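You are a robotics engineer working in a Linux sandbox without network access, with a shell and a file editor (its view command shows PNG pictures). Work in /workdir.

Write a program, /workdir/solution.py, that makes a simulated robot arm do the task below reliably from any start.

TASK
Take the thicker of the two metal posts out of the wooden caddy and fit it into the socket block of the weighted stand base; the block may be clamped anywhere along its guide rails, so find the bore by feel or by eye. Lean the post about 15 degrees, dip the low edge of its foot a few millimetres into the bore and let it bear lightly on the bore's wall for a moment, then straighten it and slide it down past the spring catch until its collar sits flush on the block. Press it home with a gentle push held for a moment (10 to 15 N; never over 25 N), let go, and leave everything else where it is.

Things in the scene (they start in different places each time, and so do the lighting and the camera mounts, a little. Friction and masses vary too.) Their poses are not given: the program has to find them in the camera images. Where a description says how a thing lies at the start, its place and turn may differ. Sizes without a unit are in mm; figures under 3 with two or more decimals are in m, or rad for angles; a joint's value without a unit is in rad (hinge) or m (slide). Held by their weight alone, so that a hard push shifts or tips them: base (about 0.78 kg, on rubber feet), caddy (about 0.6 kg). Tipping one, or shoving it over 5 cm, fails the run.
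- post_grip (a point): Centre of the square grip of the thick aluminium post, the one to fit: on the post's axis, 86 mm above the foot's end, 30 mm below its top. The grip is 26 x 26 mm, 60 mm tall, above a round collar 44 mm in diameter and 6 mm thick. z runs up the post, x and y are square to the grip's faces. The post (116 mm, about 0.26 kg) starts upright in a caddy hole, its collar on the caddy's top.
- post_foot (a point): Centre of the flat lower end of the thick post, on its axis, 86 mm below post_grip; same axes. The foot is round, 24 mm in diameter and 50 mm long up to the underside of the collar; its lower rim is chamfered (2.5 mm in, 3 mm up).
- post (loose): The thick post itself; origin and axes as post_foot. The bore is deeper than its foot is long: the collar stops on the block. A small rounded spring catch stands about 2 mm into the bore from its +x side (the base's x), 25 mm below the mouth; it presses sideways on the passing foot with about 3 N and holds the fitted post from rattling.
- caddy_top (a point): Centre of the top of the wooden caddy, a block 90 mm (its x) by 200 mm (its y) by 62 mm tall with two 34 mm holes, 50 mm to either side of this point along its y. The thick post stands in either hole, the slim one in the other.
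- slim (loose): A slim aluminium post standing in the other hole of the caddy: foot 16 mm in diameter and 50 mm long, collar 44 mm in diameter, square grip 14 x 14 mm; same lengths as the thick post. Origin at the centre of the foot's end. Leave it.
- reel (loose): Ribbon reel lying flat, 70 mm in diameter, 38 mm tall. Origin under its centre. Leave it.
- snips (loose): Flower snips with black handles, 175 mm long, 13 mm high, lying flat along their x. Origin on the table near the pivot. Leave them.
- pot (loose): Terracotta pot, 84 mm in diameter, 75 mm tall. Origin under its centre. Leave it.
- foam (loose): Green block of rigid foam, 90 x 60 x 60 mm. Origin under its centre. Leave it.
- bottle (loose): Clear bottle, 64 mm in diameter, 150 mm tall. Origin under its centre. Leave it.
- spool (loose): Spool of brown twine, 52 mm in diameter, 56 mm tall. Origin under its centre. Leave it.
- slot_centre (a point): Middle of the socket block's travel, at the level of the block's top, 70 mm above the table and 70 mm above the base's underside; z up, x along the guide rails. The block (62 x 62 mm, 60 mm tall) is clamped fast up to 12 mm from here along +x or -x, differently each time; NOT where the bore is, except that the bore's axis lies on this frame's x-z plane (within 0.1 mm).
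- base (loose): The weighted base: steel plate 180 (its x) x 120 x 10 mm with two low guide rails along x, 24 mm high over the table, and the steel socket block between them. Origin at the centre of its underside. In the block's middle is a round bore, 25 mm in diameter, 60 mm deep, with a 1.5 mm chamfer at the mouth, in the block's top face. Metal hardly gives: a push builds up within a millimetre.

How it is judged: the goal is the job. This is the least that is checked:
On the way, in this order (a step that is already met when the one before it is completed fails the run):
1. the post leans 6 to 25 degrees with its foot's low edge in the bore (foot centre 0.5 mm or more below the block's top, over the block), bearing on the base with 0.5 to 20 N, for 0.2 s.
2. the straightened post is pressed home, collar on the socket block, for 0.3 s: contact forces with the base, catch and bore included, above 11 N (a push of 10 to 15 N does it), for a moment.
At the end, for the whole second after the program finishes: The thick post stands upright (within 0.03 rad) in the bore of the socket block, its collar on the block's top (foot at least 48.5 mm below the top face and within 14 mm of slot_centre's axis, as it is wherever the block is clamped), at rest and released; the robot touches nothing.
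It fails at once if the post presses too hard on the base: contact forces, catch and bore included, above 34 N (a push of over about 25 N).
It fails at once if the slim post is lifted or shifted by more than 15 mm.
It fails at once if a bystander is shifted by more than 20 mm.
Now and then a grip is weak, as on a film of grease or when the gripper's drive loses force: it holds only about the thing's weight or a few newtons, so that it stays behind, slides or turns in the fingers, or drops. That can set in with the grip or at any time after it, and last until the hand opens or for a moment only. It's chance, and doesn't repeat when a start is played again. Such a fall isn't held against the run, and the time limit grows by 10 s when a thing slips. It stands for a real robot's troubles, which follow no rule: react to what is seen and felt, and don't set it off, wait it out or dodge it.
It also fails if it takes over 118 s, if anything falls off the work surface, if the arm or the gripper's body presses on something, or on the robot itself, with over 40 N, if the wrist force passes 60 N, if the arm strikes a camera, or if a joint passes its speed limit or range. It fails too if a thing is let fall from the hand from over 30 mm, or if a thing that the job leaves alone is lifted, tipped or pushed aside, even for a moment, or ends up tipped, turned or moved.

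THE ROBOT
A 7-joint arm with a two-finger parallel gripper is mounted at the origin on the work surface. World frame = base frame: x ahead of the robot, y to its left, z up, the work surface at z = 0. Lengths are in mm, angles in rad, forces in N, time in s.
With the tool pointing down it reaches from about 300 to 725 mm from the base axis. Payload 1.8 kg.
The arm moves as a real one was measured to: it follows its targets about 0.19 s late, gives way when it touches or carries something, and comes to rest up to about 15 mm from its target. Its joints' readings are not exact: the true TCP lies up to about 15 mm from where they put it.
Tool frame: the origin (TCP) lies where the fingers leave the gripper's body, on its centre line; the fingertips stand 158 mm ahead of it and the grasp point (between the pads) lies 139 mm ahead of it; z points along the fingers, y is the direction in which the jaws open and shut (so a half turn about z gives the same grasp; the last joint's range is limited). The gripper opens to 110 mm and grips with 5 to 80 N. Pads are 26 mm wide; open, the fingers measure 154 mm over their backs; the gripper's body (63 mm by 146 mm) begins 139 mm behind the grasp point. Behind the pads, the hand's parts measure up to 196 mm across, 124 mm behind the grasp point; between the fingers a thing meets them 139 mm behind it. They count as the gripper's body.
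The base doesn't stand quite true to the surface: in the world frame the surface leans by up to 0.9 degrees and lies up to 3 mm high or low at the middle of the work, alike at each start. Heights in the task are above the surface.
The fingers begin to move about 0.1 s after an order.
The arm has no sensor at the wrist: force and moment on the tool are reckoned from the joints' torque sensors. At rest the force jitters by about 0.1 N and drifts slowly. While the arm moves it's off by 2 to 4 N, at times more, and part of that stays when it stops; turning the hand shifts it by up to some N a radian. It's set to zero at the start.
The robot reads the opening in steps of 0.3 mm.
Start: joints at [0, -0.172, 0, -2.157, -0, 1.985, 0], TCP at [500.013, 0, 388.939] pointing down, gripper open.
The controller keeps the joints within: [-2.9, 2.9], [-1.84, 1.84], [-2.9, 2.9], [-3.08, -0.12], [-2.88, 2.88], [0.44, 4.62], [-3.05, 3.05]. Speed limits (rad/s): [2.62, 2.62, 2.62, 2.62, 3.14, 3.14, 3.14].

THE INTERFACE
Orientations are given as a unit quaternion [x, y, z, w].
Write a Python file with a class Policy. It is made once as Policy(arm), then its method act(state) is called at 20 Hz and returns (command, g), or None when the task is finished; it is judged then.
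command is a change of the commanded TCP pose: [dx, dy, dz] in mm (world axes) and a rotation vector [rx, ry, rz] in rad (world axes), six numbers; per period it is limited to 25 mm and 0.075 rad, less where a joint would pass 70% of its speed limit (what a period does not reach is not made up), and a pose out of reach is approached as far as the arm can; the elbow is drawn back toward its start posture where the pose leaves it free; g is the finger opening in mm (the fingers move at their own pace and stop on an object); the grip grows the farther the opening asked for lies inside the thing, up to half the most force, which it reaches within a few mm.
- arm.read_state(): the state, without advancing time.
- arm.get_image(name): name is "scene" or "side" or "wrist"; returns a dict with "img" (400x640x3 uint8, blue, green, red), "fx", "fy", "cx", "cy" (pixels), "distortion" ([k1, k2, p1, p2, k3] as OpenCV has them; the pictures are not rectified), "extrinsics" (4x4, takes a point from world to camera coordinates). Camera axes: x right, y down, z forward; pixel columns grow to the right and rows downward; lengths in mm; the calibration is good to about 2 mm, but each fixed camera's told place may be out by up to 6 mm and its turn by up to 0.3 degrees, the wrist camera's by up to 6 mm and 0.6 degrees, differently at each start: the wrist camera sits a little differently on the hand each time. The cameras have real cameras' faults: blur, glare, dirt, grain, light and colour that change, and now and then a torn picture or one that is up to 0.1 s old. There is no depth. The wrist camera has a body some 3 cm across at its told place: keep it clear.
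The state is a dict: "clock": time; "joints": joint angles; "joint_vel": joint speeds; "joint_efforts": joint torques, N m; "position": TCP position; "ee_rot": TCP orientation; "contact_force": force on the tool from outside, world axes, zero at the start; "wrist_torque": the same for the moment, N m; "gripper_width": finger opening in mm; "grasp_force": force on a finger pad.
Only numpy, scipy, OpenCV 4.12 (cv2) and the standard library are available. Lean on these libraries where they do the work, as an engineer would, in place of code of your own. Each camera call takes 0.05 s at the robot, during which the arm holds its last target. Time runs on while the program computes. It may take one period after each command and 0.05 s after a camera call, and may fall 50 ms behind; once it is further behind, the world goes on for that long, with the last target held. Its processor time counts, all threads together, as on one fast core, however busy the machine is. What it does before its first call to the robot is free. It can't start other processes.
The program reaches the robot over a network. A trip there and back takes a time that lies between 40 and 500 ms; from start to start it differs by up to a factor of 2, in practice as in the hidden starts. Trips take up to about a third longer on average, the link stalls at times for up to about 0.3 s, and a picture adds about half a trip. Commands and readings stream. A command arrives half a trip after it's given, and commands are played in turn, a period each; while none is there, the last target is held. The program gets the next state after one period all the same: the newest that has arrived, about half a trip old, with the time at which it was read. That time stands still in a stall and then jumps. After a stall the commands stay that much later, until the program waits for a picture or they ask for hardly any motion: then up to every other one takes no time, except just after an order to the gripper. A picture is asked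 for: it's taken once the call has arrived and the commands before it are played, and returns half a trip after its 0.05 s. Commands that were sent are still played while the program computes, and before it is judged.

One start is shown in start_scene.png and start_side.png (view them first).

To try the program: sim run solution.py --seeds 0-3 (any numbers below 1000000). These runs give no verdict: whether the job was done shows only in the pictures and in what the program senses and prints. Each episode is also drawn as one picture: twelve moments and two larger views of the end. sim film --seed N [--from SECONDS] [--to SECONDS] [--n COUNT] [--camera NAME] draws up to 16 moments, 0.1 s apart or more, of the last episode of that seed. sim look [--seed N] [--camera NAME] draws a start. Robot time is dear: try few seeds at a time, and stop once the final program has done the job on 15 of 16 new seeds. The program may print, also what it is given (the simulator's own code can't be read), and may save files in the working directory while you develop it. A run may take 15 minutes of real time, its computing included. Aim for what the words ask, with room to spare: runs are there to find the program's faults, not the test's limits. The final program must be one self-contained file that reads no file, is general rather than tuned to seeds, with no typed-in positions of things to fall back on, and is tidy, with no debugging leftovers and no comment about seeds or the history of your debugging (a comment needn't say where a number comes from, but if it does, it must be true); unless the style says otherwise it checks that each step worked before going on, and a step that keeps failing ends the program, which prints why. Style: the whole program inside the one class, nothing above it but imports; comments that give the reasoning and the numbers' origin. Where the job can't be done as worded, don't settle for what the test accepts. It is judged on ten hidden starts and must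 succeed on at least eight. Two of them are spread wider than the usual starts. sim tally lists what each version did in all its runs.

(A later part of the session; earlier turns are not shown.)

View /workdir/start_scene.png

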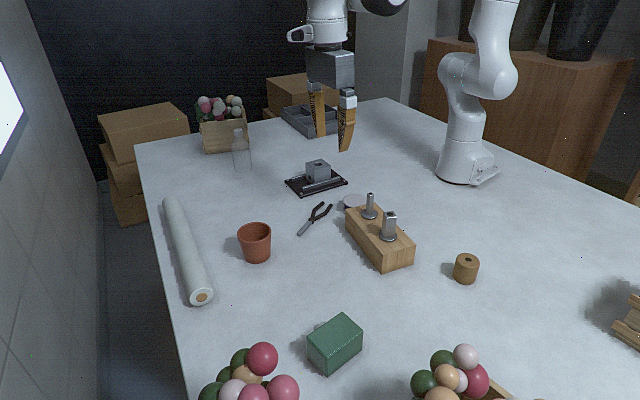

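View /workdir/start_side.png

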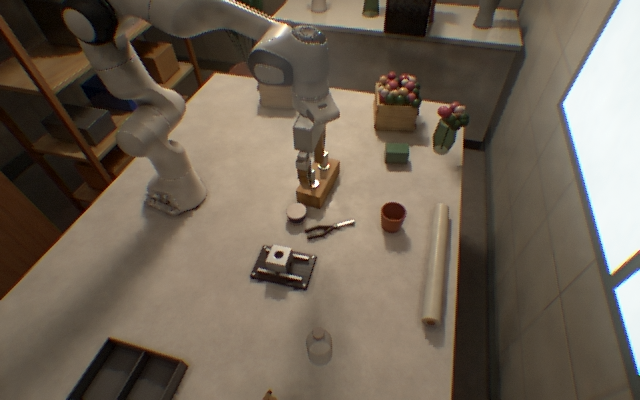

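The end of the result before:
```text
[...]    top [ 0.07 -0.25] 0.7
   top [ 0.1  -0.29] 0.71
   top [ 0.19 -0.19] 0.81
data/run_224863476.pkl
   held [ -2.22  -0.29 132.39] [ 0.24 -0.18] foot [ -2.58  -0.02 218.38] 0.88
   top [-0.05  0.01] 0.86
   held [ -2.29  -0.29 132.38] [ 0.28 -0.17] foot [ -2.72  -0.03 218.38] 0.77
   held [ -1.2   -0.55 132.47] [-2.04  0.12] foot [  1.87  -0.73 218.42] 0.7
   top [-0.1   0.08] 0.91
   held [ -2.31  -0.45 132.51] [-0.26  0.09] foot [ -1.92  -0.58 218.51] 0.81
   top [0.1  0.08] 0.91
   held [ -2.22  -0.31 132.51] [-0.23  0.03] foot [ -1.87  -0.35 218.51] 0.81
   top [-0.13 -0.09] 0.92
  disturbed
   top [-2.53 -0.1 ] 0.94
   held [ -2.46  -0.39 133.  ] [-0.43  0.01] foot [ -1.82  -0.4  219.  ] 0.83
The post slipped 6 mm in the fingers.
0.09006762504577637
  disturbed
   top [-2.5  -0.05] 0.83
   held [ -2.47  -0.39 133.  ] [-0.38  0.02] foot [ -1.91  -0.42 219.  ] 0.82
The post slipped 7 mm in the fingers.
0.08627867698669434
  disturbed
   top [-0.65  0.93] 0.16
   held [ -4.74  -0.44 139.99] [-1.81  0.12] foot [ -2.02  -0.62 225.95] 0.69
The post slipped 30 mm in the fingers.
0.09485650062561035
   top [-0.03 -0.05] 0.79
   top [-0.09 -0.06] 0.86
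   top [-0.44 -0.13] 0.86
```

```bash
cd /workdir; sim run dev/trial.py --seeds 103-108 > out1.txt; grep -vE "locate|settle|  *[0-9.]+ (top|held|mount|post|block|caddy|hover|straight|slid|dipped) " out1.txt
```

```text
seed 103: ran (61.19 s, 1.91 s of it while the program computed)
  peaks (forces smoothed over 0.04 s; joint_speed as a share of its limit): {'wrist_N': 12.59, 'joint_speed': 0.21}
  printed:
     16.9 collar 3.76 [-1.74 -2.02  4.19 -0.08  0.32 -0.18]
     19.5 grip 24.21 39.96
     36.7 touch [-19.87 -10.64  -4.55] [-1.06 -0.54  1.17  0.37 -0.26 -0.17]
     42.8 bearing [-1.8   0.02 -3.57] [-2.16 -2.05 -3.6   0.36 -0.1  -0.15]
     55.9 pressed [ -4.5   -0.35 -50.78] [-1.12 -1.26 12.23 -0.24  0.15 -0.02] -12.58 -0.11
     57.5 released [-0.05 -1.58 -0.41 -0.07 -0.06  0.02]
    Done: the post is seated in the bore and released.
    data/run_225002488.pkl
seed 104: ran (61.27 s, 1.8 s of it while the program computed)
  peaks (forces smoothed over 0.04 s; joint_speed as a share of its limit): {'wrist_N': 13.13, 'joint_speed': 0.22}
  printed:
     16.7 collar 4.13 [-2.19  1.58  6.75 -0.12  0.16 -0.13]
     19.3 grip 24.21 39.91
     36.5 touch [-20.25 -10.02   2.62] [-1.01  1.11  1.11  0.21  0.15 -0.13]
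     42.8 bearing [ 0.2  -0.53 -3.18] [ 0.65 -1.25 -0.79 -0.03  0.08 -0.03]
     55.8 pressed [ -2.31  -1.58 -50.84] [ 0.36  0.04 13.35 -0.34  0.29  0.13] -11.73 -0.09
     57.3 released [ 0.89 -0.33  0.5   0.02  0.11  0.1 ]
    Done: the post is seated in the bore and released.
    data/run_225000892.pkl
seed 105: ran (58.05 s, 1.84 s of it while the program computed)
  peaks (forces smoothed over 0.04 s; joint_speed as a share of its limit): {'wrist_N': 13.13, 'joint_speed': 0.19}
  printed:
     15.9 collar 3.96 [-1.93  1.15  4.99  0.   -0.01 -0.03]
     18.2 grip 24.21 39.92
     33.9 touch [-20.49 -10.56  -0.77] [-1.22  1.28  0.82  0.15  0.05  0.27]
     40.1 bearing [-0.74 -0.35 -2.8 ] [ 1.39 -2.21 -2.36  0.2   0.49 -0.04]
     52.8 pressed [ -3.36  -2.36 -50.39] [-1.99 -0.58 12.5   0.03 -0.05 -0.16] -12.3 -0.08
     54.5 released [-1.68 -0.71 -0.33  0.2  -0.39 -0.24]
    Done: the post is seated in the bore and released.
    data/run_224996746.pkl
seed 106: ran (61.06 s, 1.88 s of it while the program computed)
  peaks (forces smoothed over 0.04 s; joint_speed as a share of its limit): {'wrist_N': 12.84, 'joint_speed': 0.25}
  printed:
     17.4 collar -0.01 [-2.34 -0.33  6.18 -0.05  0.42 -0.01]
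     20.0 grip 24.21 39.96
     36.3 touch [-20.65 -10.87   2.03] [-0.41  1.12  2.85  0.48 -0.01 -0.1 ]
     42.4 bearing [-0.84 -0.64 -3.35] [-0.25 -3.5  -0.99  0.25  0.15  0.13]
     55.5 pressed [ -3.09  -1.92 -50.43] [-0.63  0.27 12.99  0.02  0.37  0.01] -11.37 -0.03
     57.1 released [ 0.49  0.67  1.02 -0.04  0.11 -0.09]
    Done: the post is seated in the bore and released.
    data/run_224998978.pkl
seed 107: ran (60.83 s, 1.82 s of it while the program computed)
  peaks (forces smoothed over 0.04 s; joint_speed as a share of its limit): {'wrist_N': 13.71, 'joint_speed': 0.24}
  printed:
     16.1 collar 3.58 [ 1.81  3.15  5.77 -0.51  0.94 -0.07]
     18.4 grip 24.21 39.86
     36.3 touch [-19.74 -11.43  -6.18] [ 2.09  2.99  3.15 -0.59  1.11  0.13]
     42.4 bearing [-1.45 -1.02 -3.35] [ 4.23 -0.12 -1.67 -0.36  1.11  0.49]
     55.4 pressed [ -4.16  -2.9  -50.46] [ 1.02  1.72 12.45 -0.4   0.58  0.4 ] -12.73 -0.09
     57.0 released [ 2.63  2.16 -1.04 -0.18  0.5   0.48]
    Done: the post is seated in the bore and released.
    data/run_225067528.pkl
seed 108: ran (82.64 s, 1.98 s of it while the program computed)
  peaks (forces smoothed over 0.04 s; joint_speed as a share of its limit): {'wrist_N': 13.03, 'joint_speed': 0.34}
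  printed:
     19.4 collar -4.05 [ 1.06 -1.44  4.42  0.19  0.24  0.07]
     21.6 grip 24.21 39.97
    The post slipped 4 mm in the fingers.
    Setback: the post slid 4 mm in the fingers.
     27.2 released [ 1.01 -0.85  0.44  0.04  0.02  0.03]
     39.0 collar -2.66 [ 0.38 -0.42  2.75  0.11  0.18  0.03]
     41.1 grip 24.21 39.91
     58.2 touch [-19.76 -11.62  -2.92] [ 0.15 -1.37 -0.25  0.53  0.03  0.03]
     64.2 bearing [-0.71 -0.6  -3.09] [-0.2  -3.51 -2.5   0.28 -0.06  0.04]
     77.2 pressed [ -3.18  -2.46 -50.23] [-0.43 -1.65 12.11  0.04  0.13  0.05] -12.8 -0.09
     78.8 released [ 0.23 -1.43 -0.65  0.12 -0.08  0.03]
    Done: the post is seated in the bore and released.
    data/run_225093254.pkl
seed 103 drawn, picture: /workdir/pics/film_16_103.png
seed 104 drawn, picture: /workdir/pics/film_16_104.png
seed 105 drawn, picture: /workdir/pics/film_16_105.png
seed 106 drawn, picture: /workdir/pics/film_16_106.png
seed 107 drawn, picture: /workdir/pics/film_16_107.png
seed 108 drawn, picture: /workdir/pics/film_16_108.png
6 run
```

```bash
cd /workdir; sed -n '/^seed 108: ran/,/Done/p' out1.txt | head -40; grep -E " (post|block|caddy) " out1.txt | awk '{print $2,$(NF-1),$NF}' | sort | awk '{a[$1]=a[$1]" "$2"/"$3}END{for(k in a)print k,a[k]}'; grep " top " out1.txt | awk '{printf $NF" "}'; python3 dev/show.py data/run_225093254.pkl
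```

View /workdir/a.png

View /workdir/b.png

```text
seed 108: ran (82.64 s, 1.98 s of it while the program computed)
  peaks (forces smoothed over 0.04 s; joint_speed as a share of its limit): {'wrist_N': 13.03, 'joint_speed': 0.34}
  printed:
      1.9 mount [-1.35  3.8   3.46  0.   -0.    0.  ] 0.96
      1.9 locate 572.0 -332.0 36.0 0.36
      1.9 locate 604.0 -252.0 36.0 0.2
      1.9 locate 524.0 -264.0 30.0 0.19
      1.9 locate 528.0 120.0 168.0 0.48
      1.9 locate 568.0 -348.0 126.0 0.29
      1.9 locate 616.0 -400.0 126.0 0.21
      7.3 caddy [ 573.5 -350.     0. ] 34.5 0.57 [0.58 0.28] [0.33 0.47]
     12.0 post [ 605.07 -386.89  120.24] [ 0.21 -0.06] 32.9 0.51 0.75
     14.7 post [ 604.76 -384.74  114.79] [-0.16  0.36] 31.69 0.68 0.83
     16.0 settle 0.65 0.99
     19.4 collar -4.05 [ 1.06 -1.44  4.42  0.19  0.24  0.07]
     20.6 settle 0.65 1.28
     21.6 grip 24.21 39.97
     21.6 held prior [ -0.35   0.   131.58] [-0.39 -0.  ]
     22.7 held [ -1.29   0.13 131.58] [-1.25  0.01] foot [  0.58   0.12 217.56] 0.57
     24.6 top [ 1.85 -0.23] 0.63
     24.6 held [ -1.18  -0.59 135.  ] [-0.45  0.09] foot [ -0.5   -0.73 220.99] 0.59
    The post slipped 4 mm in the fingers.
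    Setback: the post slid 4 mm in the fingers.
     27.2 released [ 1.01 -0.85  0.44  0.04  0.02  0.03]
     30.0 post [ 603.35 -387.27  109.73] [-0.7  1.3] 28.58 0.58 0.9
     31.4 post [ 603.5  -387.63  111.05] [-0.77  1.03] 29.89 0.62 0.87
     34.3 post [ 603.69 -386.38  112.82] [-0.44  0.6 ] 34.54 0.66 0.85
     35.7 settle 0.65 0.65
     39.0 collar -2.66 [ 0.38 -0.42  2.75  0.11  0.18  0.03]
     40.2 settle 0.65 1.09
     41.1 grip 24.21 39.91
     41.1 held prior [  0.31   0.   131.62] [-0.81 -0.  ]
     42.2 held [ -0.79  -0.07 131.63] [-1.85 -0.  ] foot [  2.    -0.07 217.59] 0.41
     44.1 top [0.82 0.09] 0.33
     44.1 held [ -0.62  -0.03 131.99] [-0.7 -0. ] foot [  0.43  -0.02 217.99] 0.4
     49.3 top [0.47 0.06] 0.93
     49.3 held [ -0.03  -0.   131.61] [-2.39 -0.04] foot [  3.56   0.05 217.53] 0.91
     49.3 block [530.1  117.7   78.07] 168.9 0.66 0.98
     51.7 top [ 0.05 -0.04] 0.98
     51.7 block [530.36 122.39  79.92] 168.06 0.65 0.95
block  0.42/0.58 0.47/0.66 0.48/0.67 0.5/0.71 0.5/0.74 0.55/0.73 0.57/0.83 0.59/0.69 0.59/0.75 0.6/0.81 0.62/0.95 0.63/0.83 0.65/0.83 0.65/0.95 0.66/0.98 0.67/0.74 0.67/0.81 0.67/0.94
the  and/released. and/released. and/released. and/released. and/released. and/released. the/fingers.
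caddy  0.3/] [0.29/0.52] [0.32/0.45] [0.33/0.47] [0.33/0.55] [0.52/0.31]
post  0.51/0.75 0.58/0.9 0.6/0.94 0.62/0.87 0.63/0.9 0.66/0.85 0.66/0.92 0.66/0.95 0.67/0.9 0.68/0.83 0.68/0.89 0.68/0.97 0.68/0.98 0.7/0.81 0.7/0.9 0.71/0.85 0.72/0.95 0.75/0.86 0.75/0.98 0.79/0.9 0.8/0.95 the/fingers.
0.89 0.94 0.94 0.93 0.94 0.93 0.91 0.94 0.86 0.87 0.82 0.89 0.92 0.93 0.85 0.84 0.82 0.9 0.9 0.98 0.86 0.86 0.84 0.91 0.97 0.84 0.92 0.91 0.94 0.89 0.63 0.33 0.93 0.98 0.86 0.93 0.91
```

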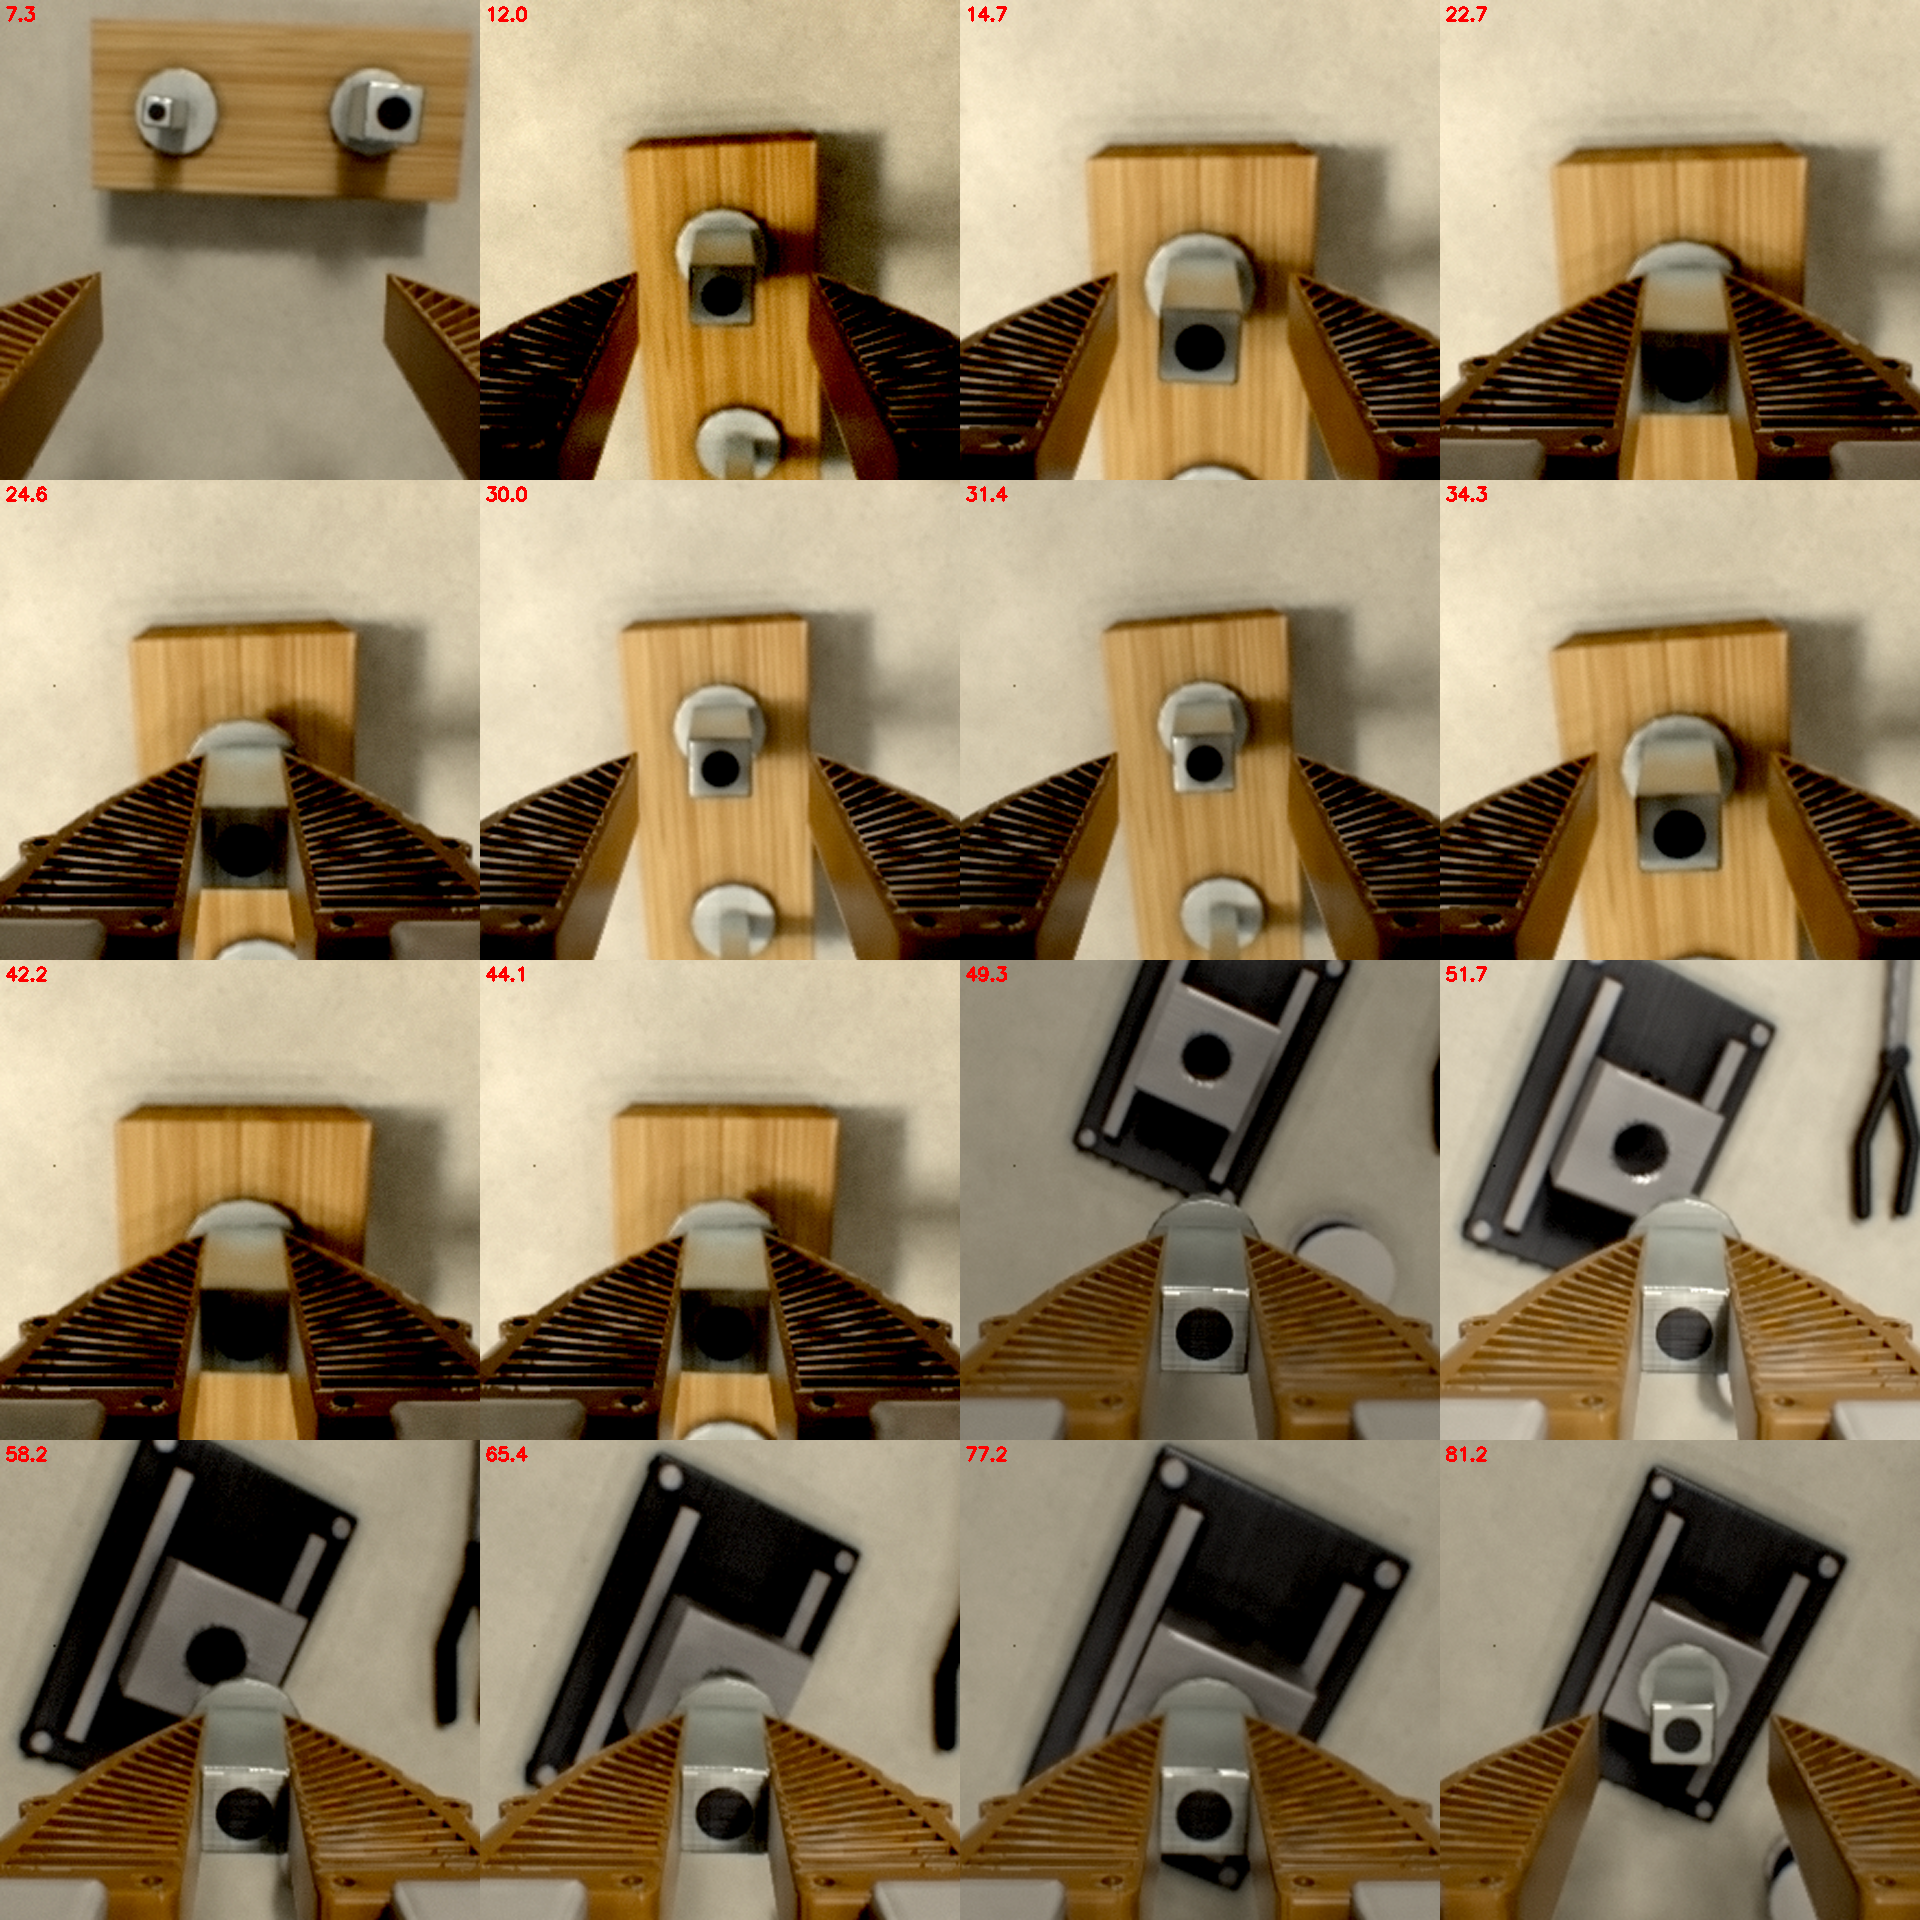

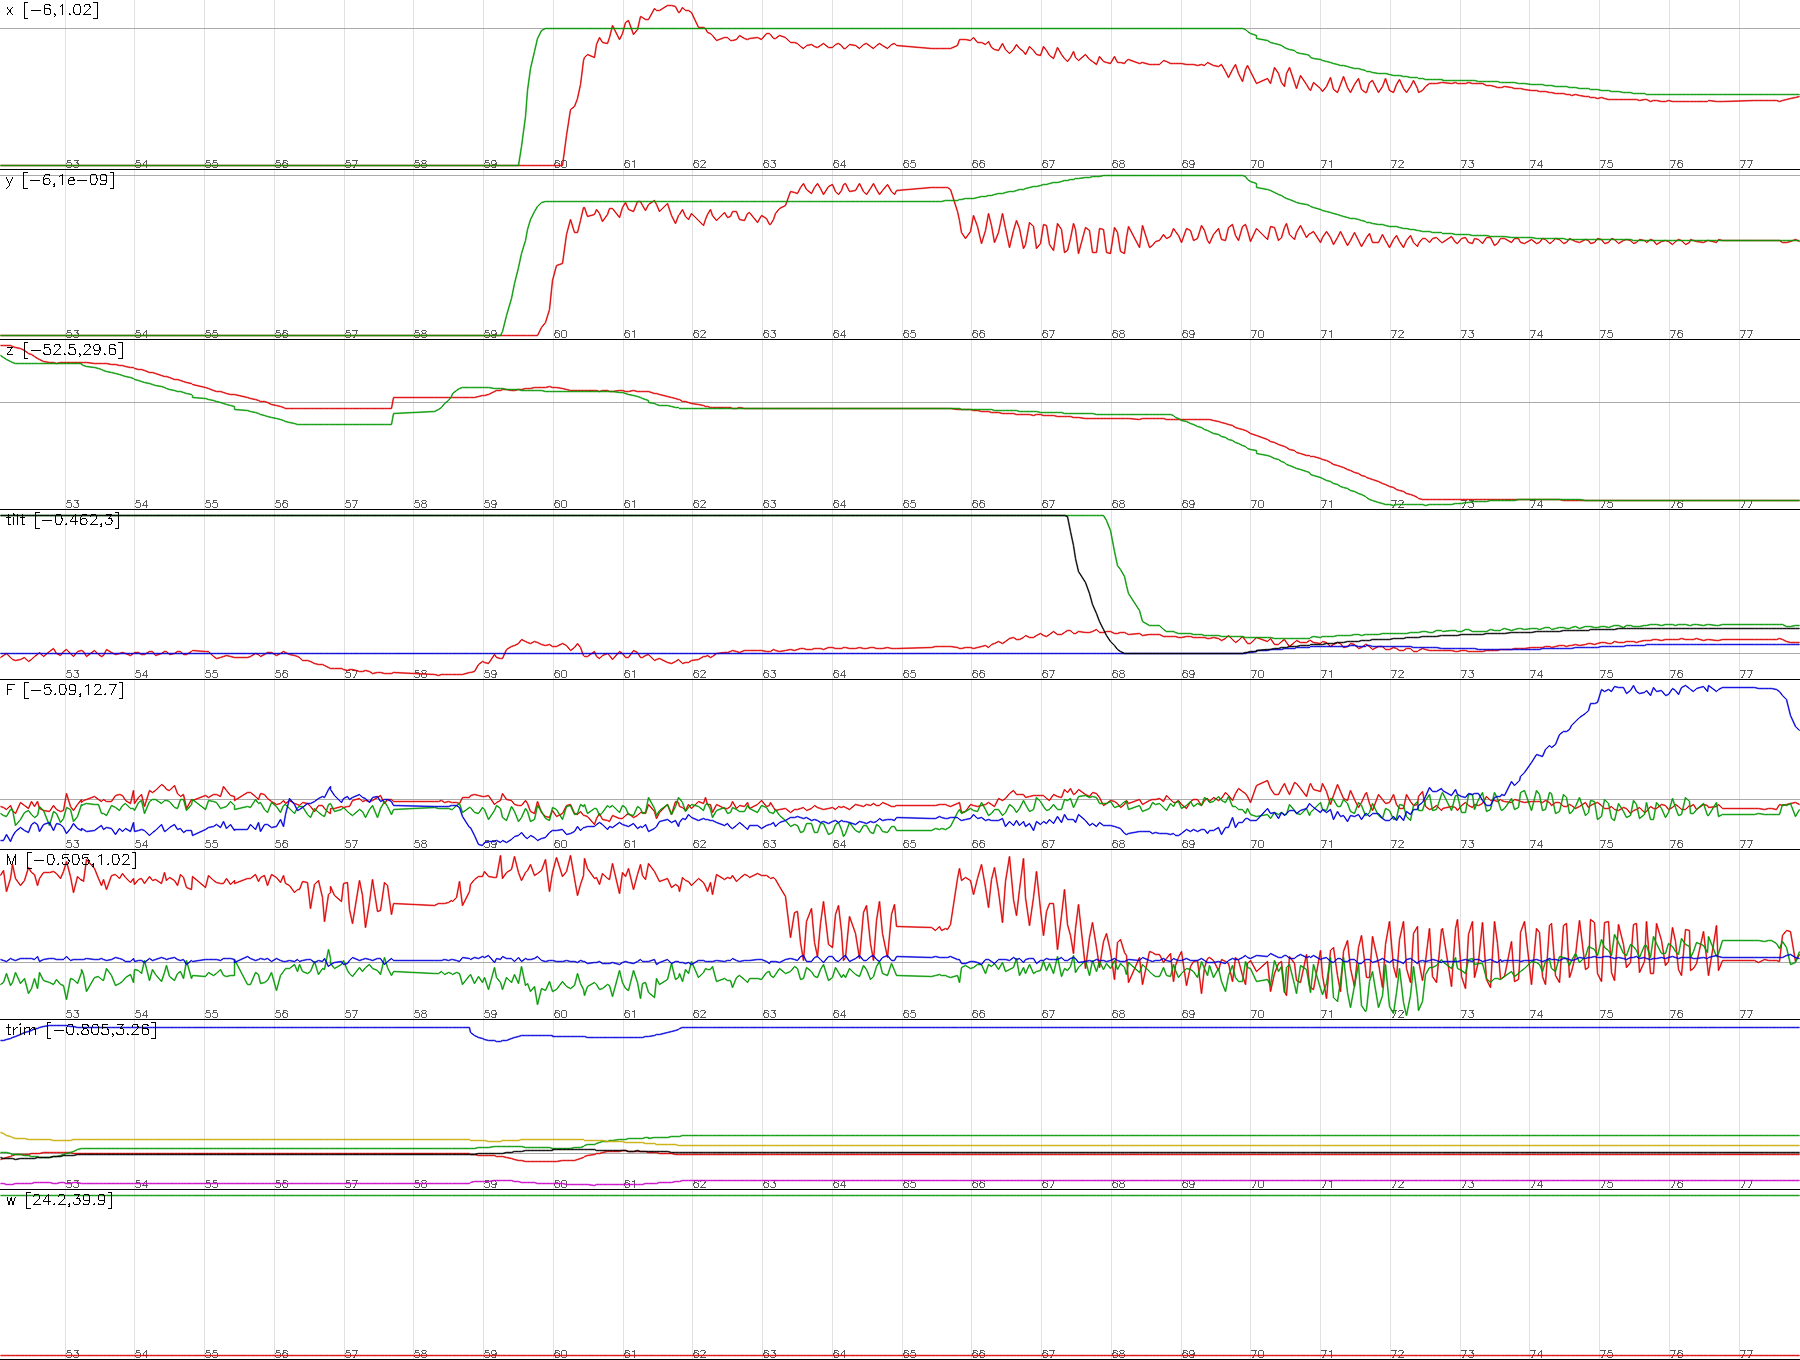

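```bash
cd /workdir; cat > dev/fault.py <<'E'


_W=Policy
class Policy(_W):
    t0=None;over=False
    def act(s,st):
        r=super().act(st)
        if r is None: return r
        g=s.steps;names=[]
        while g is not None: names.append(g.__name__);g=g.gi_yieldfrom
        if s.t0 is None and PHASE in names: s.t0=st['clock']+DELAY
        if s.t0 is not None and not s.over and st['clock']>s.t0:
            if s.opening>30 or st['clock']>s.t0+DUR: s.over=True
            else:
                if len(s.log)%20==0: print('  weak',round(st['clock'],1),st['gripper_width'],round(st['grasp_force'],1))
                return r[0],G
        return r
E
cat > dev/mkf.sh <<'E'
(cat dev/trial.py dev/fault.py; echo "PHASE='$1';DELAY=$2;DUR=$3;G=$4") > dev/trialf.py
E
F='locate|settle|  *[0-9.]+ (mount|caddy|hover) '
sh dev/mkf.sh dip 2.0 99 25.8; sim run dev/trialf.py --seeds 110 | grep -vE "$F"; sh dev/mkf.sh carry 1.5 0.6 28; sim run dev/trialf.py --seeds 111 | grep -vE "$F"
```

```text
seed 110: ran (60.84 s, 1.82 s of it while the program computed)
  peaks (forces smoothed over 0.04 s; joint_speed as a share of its limit): {'wrist_N': 12.59, 'joint_speed': 0.26}
  printed:
     10.0 post [676.99 207.12  94.9 ] [-1.11  0.07] 2.95 0.58 0.72
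     13.0 post [677.13 207.84 102.09] [-1.2   1.16] 9.56 0.7 0.82
     17.6 collar 1.86 [-0.17  0.75  5.81 -0.62  0.45  0.19]
     20.1 grip 24.21 39.93
     20.1 held prior [ -0.31   0.   131.67] [-1.04 -0.  ]
     21.1 held [  0.18  -0.02 131.66] [-0.89 -0.05] foot [  1.52   0.06 217.65] 0.84
     23.1 top [0.   0.02] 0.94
     23.1 held [  0.18   0.09 131.66] [-0.9 -0.2] foot [  1.52   0.4  217.65] 0.84
     27.5 top [-0.02  0.01] 0.92
     27.5 held [ -0.05  -0.11 131.67] [-0.49  0.08] foot [  0.69  -0.22 217.66] 0.84
     27.5 block [ 569.14 -122.94   76.53] -1.0 0.64 0.83
     30.1 top [0.03 0.05] 0.94
     30.1 block [ 569.88 -120.21   78.98] -0.92 0.61 0.72
     35.8 top [0.03 0.02] 0.95
     35.8 touch [-21.7   -9.26   1.77] [-0.79  0.3   2.73  0.44 -0.18 -0.03]
     35.8 block [ 569.23 -119.61   78.3 ] -0.9 0.51 0.72
      weak 38.5 24.208000000000002 39.9
      weak 39.5 25.84 2.7
     40.5 dipped [-1.36 -0.65 -2.92] [-1.08 -0.11 -0.84  0.81 -0.51 -0.07]
      weak 40.5 25.84 2.7
      weak 41.5 25.84 2.8
     42.0 bearing [-1.19  1.29 -3.56] [-1.43 -1.67 -1.2   0.45 -0.32 -0.06]
      weak 42.4 25.84 3.3
     43.4 top [ 0.8  -0.09] 0.94
      weak 44.2 25.84 2.8
      weak 45.1 25.84 2.7
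      weak 46.2 25.84 2.7
     46.9 straight [-0.75 -0.96 -8.97] [-0.32  0.16 -2.8  -0.   -0.17 -0.04]
      weak 47.2 25.84 2.7
      weak 48.2 25.84 2.7
      weak 49.2 25.84 2.7
      weak 50.2 25.84 2.7
     50.9 slid [ -3.32  -0.66 -47.69] [-0.93  0.39  1.17  0.01  0.2  -0.  ]
      weak 51.2 25.84 2.9
      weak 52.2 25.84 3.3
      weak 53.2 25.84 4.3
      weak 54.2 25.84 5.2
     55.2 top [-2.36 -0.35] 0.9
     55.2 held [ -0.61  -0.46 129.02] [-1.75  0.06] foot [  2.02  -0.54 214.98] 0.81
    The post slipped 3 mm in the fingers.
     55.2 pressed [ -3.32   0.08 -50.87] [-0.77  0.77 12.01 -0.03  0.17 -0.01] -13.89 -2.57
      weak 55.7 25.84 5.9
     57.0 released [-0.77 -0.21 -1.22  0.21 -0.27 -0.12]
     59.3 post [ 565.87 -120.03  112.05] [-1.25  1.64] -10.54 0.65 0.91
    Done: the post is seated in the bore and released.
    data/run_225234987.pkl
seed 110 drawn, picture: /workdir/pics/film_17_110.png
1 run
seed 111: ran (60.69 s, 1.65 s of it while the program computed)
  peaks (forces smoothed over 0.04 s; joint_speed as a share of its limit): {'wrist_N': 5.96, 'joint_speed': 0.41}
  printed:
      8.8 post [ 430.89 -147.83   98.59] [-1.3   0.08] 22.73 0.69 0.8
     11.6 post [ 430.16 -147.26  100.86] [-1.3   1.37] 26.12 0.73 0.81
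     26.0 collar 4.08 [-2.   -1.45  5.19  0.39 -0.05  0.05]
     28.4 grip 24.21 39.95
     28.4 held prior [ -0.45   0.   131.78] [-1.78 -0.  ]
     29.5 held [  0.22   0.26 131.76] [-1.09  0.28] foot [  1.85  -0.15 217.75] 0.75
     31.2 top [ 0.13 -0.23] 0.37
     31.2 held [  0.06  -0.17 132.  ] [-0.92  0.38] foot [  1.44  -0.75 217.99] 0.59
      weak 34.5 27.472 0.1
    Setback: the post slipped out of the fingers.
     36.0 released [-0.63 -0.87  0.35  0.05 -0.1  -0.01]
     39.4 post [440.86 250.1  118.94] [-0.16  0.03] 10.33 0.33 0.27
     43.0 post [ 446.08 -137.71   88.59] [0.35 0.34] -15.95 0.39 0.35
     45.6 post [ 449.94 -151.55   78.86] [0.89 0.58] 3.97 0.4 0.36
     49.5 post [ 455.28 -145.5    80.97] [-1.09 -1.57] 12.32 0.37 0.35
     50.4 post [ 452.74 -146.72   76.26] [0.44 0.47] 14.88 0.35 0.28
     51.3 post [ 455.12 -145.62   80.27] [-1.32 -1.67] 11.53 0.35 0.35
    Setback: cannot make out the post.
     52.2 released [ 0.16  0.57  2.17 -0.16  0.16  0.01]
     55.5 post [ 445.7  -139.43   80.42] [ 0.27 -0.06] -21.25 0.37 0.41
     59.2 post [464.53 267.32 109.84] [-0.77 -0.22] 63.6 0.33 0.3
    Stopped: the post is lost.
    data/run_225289343.pkl
seed 111 drawn, picture: /workdir/pics/film_18_111.png
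1 run
```

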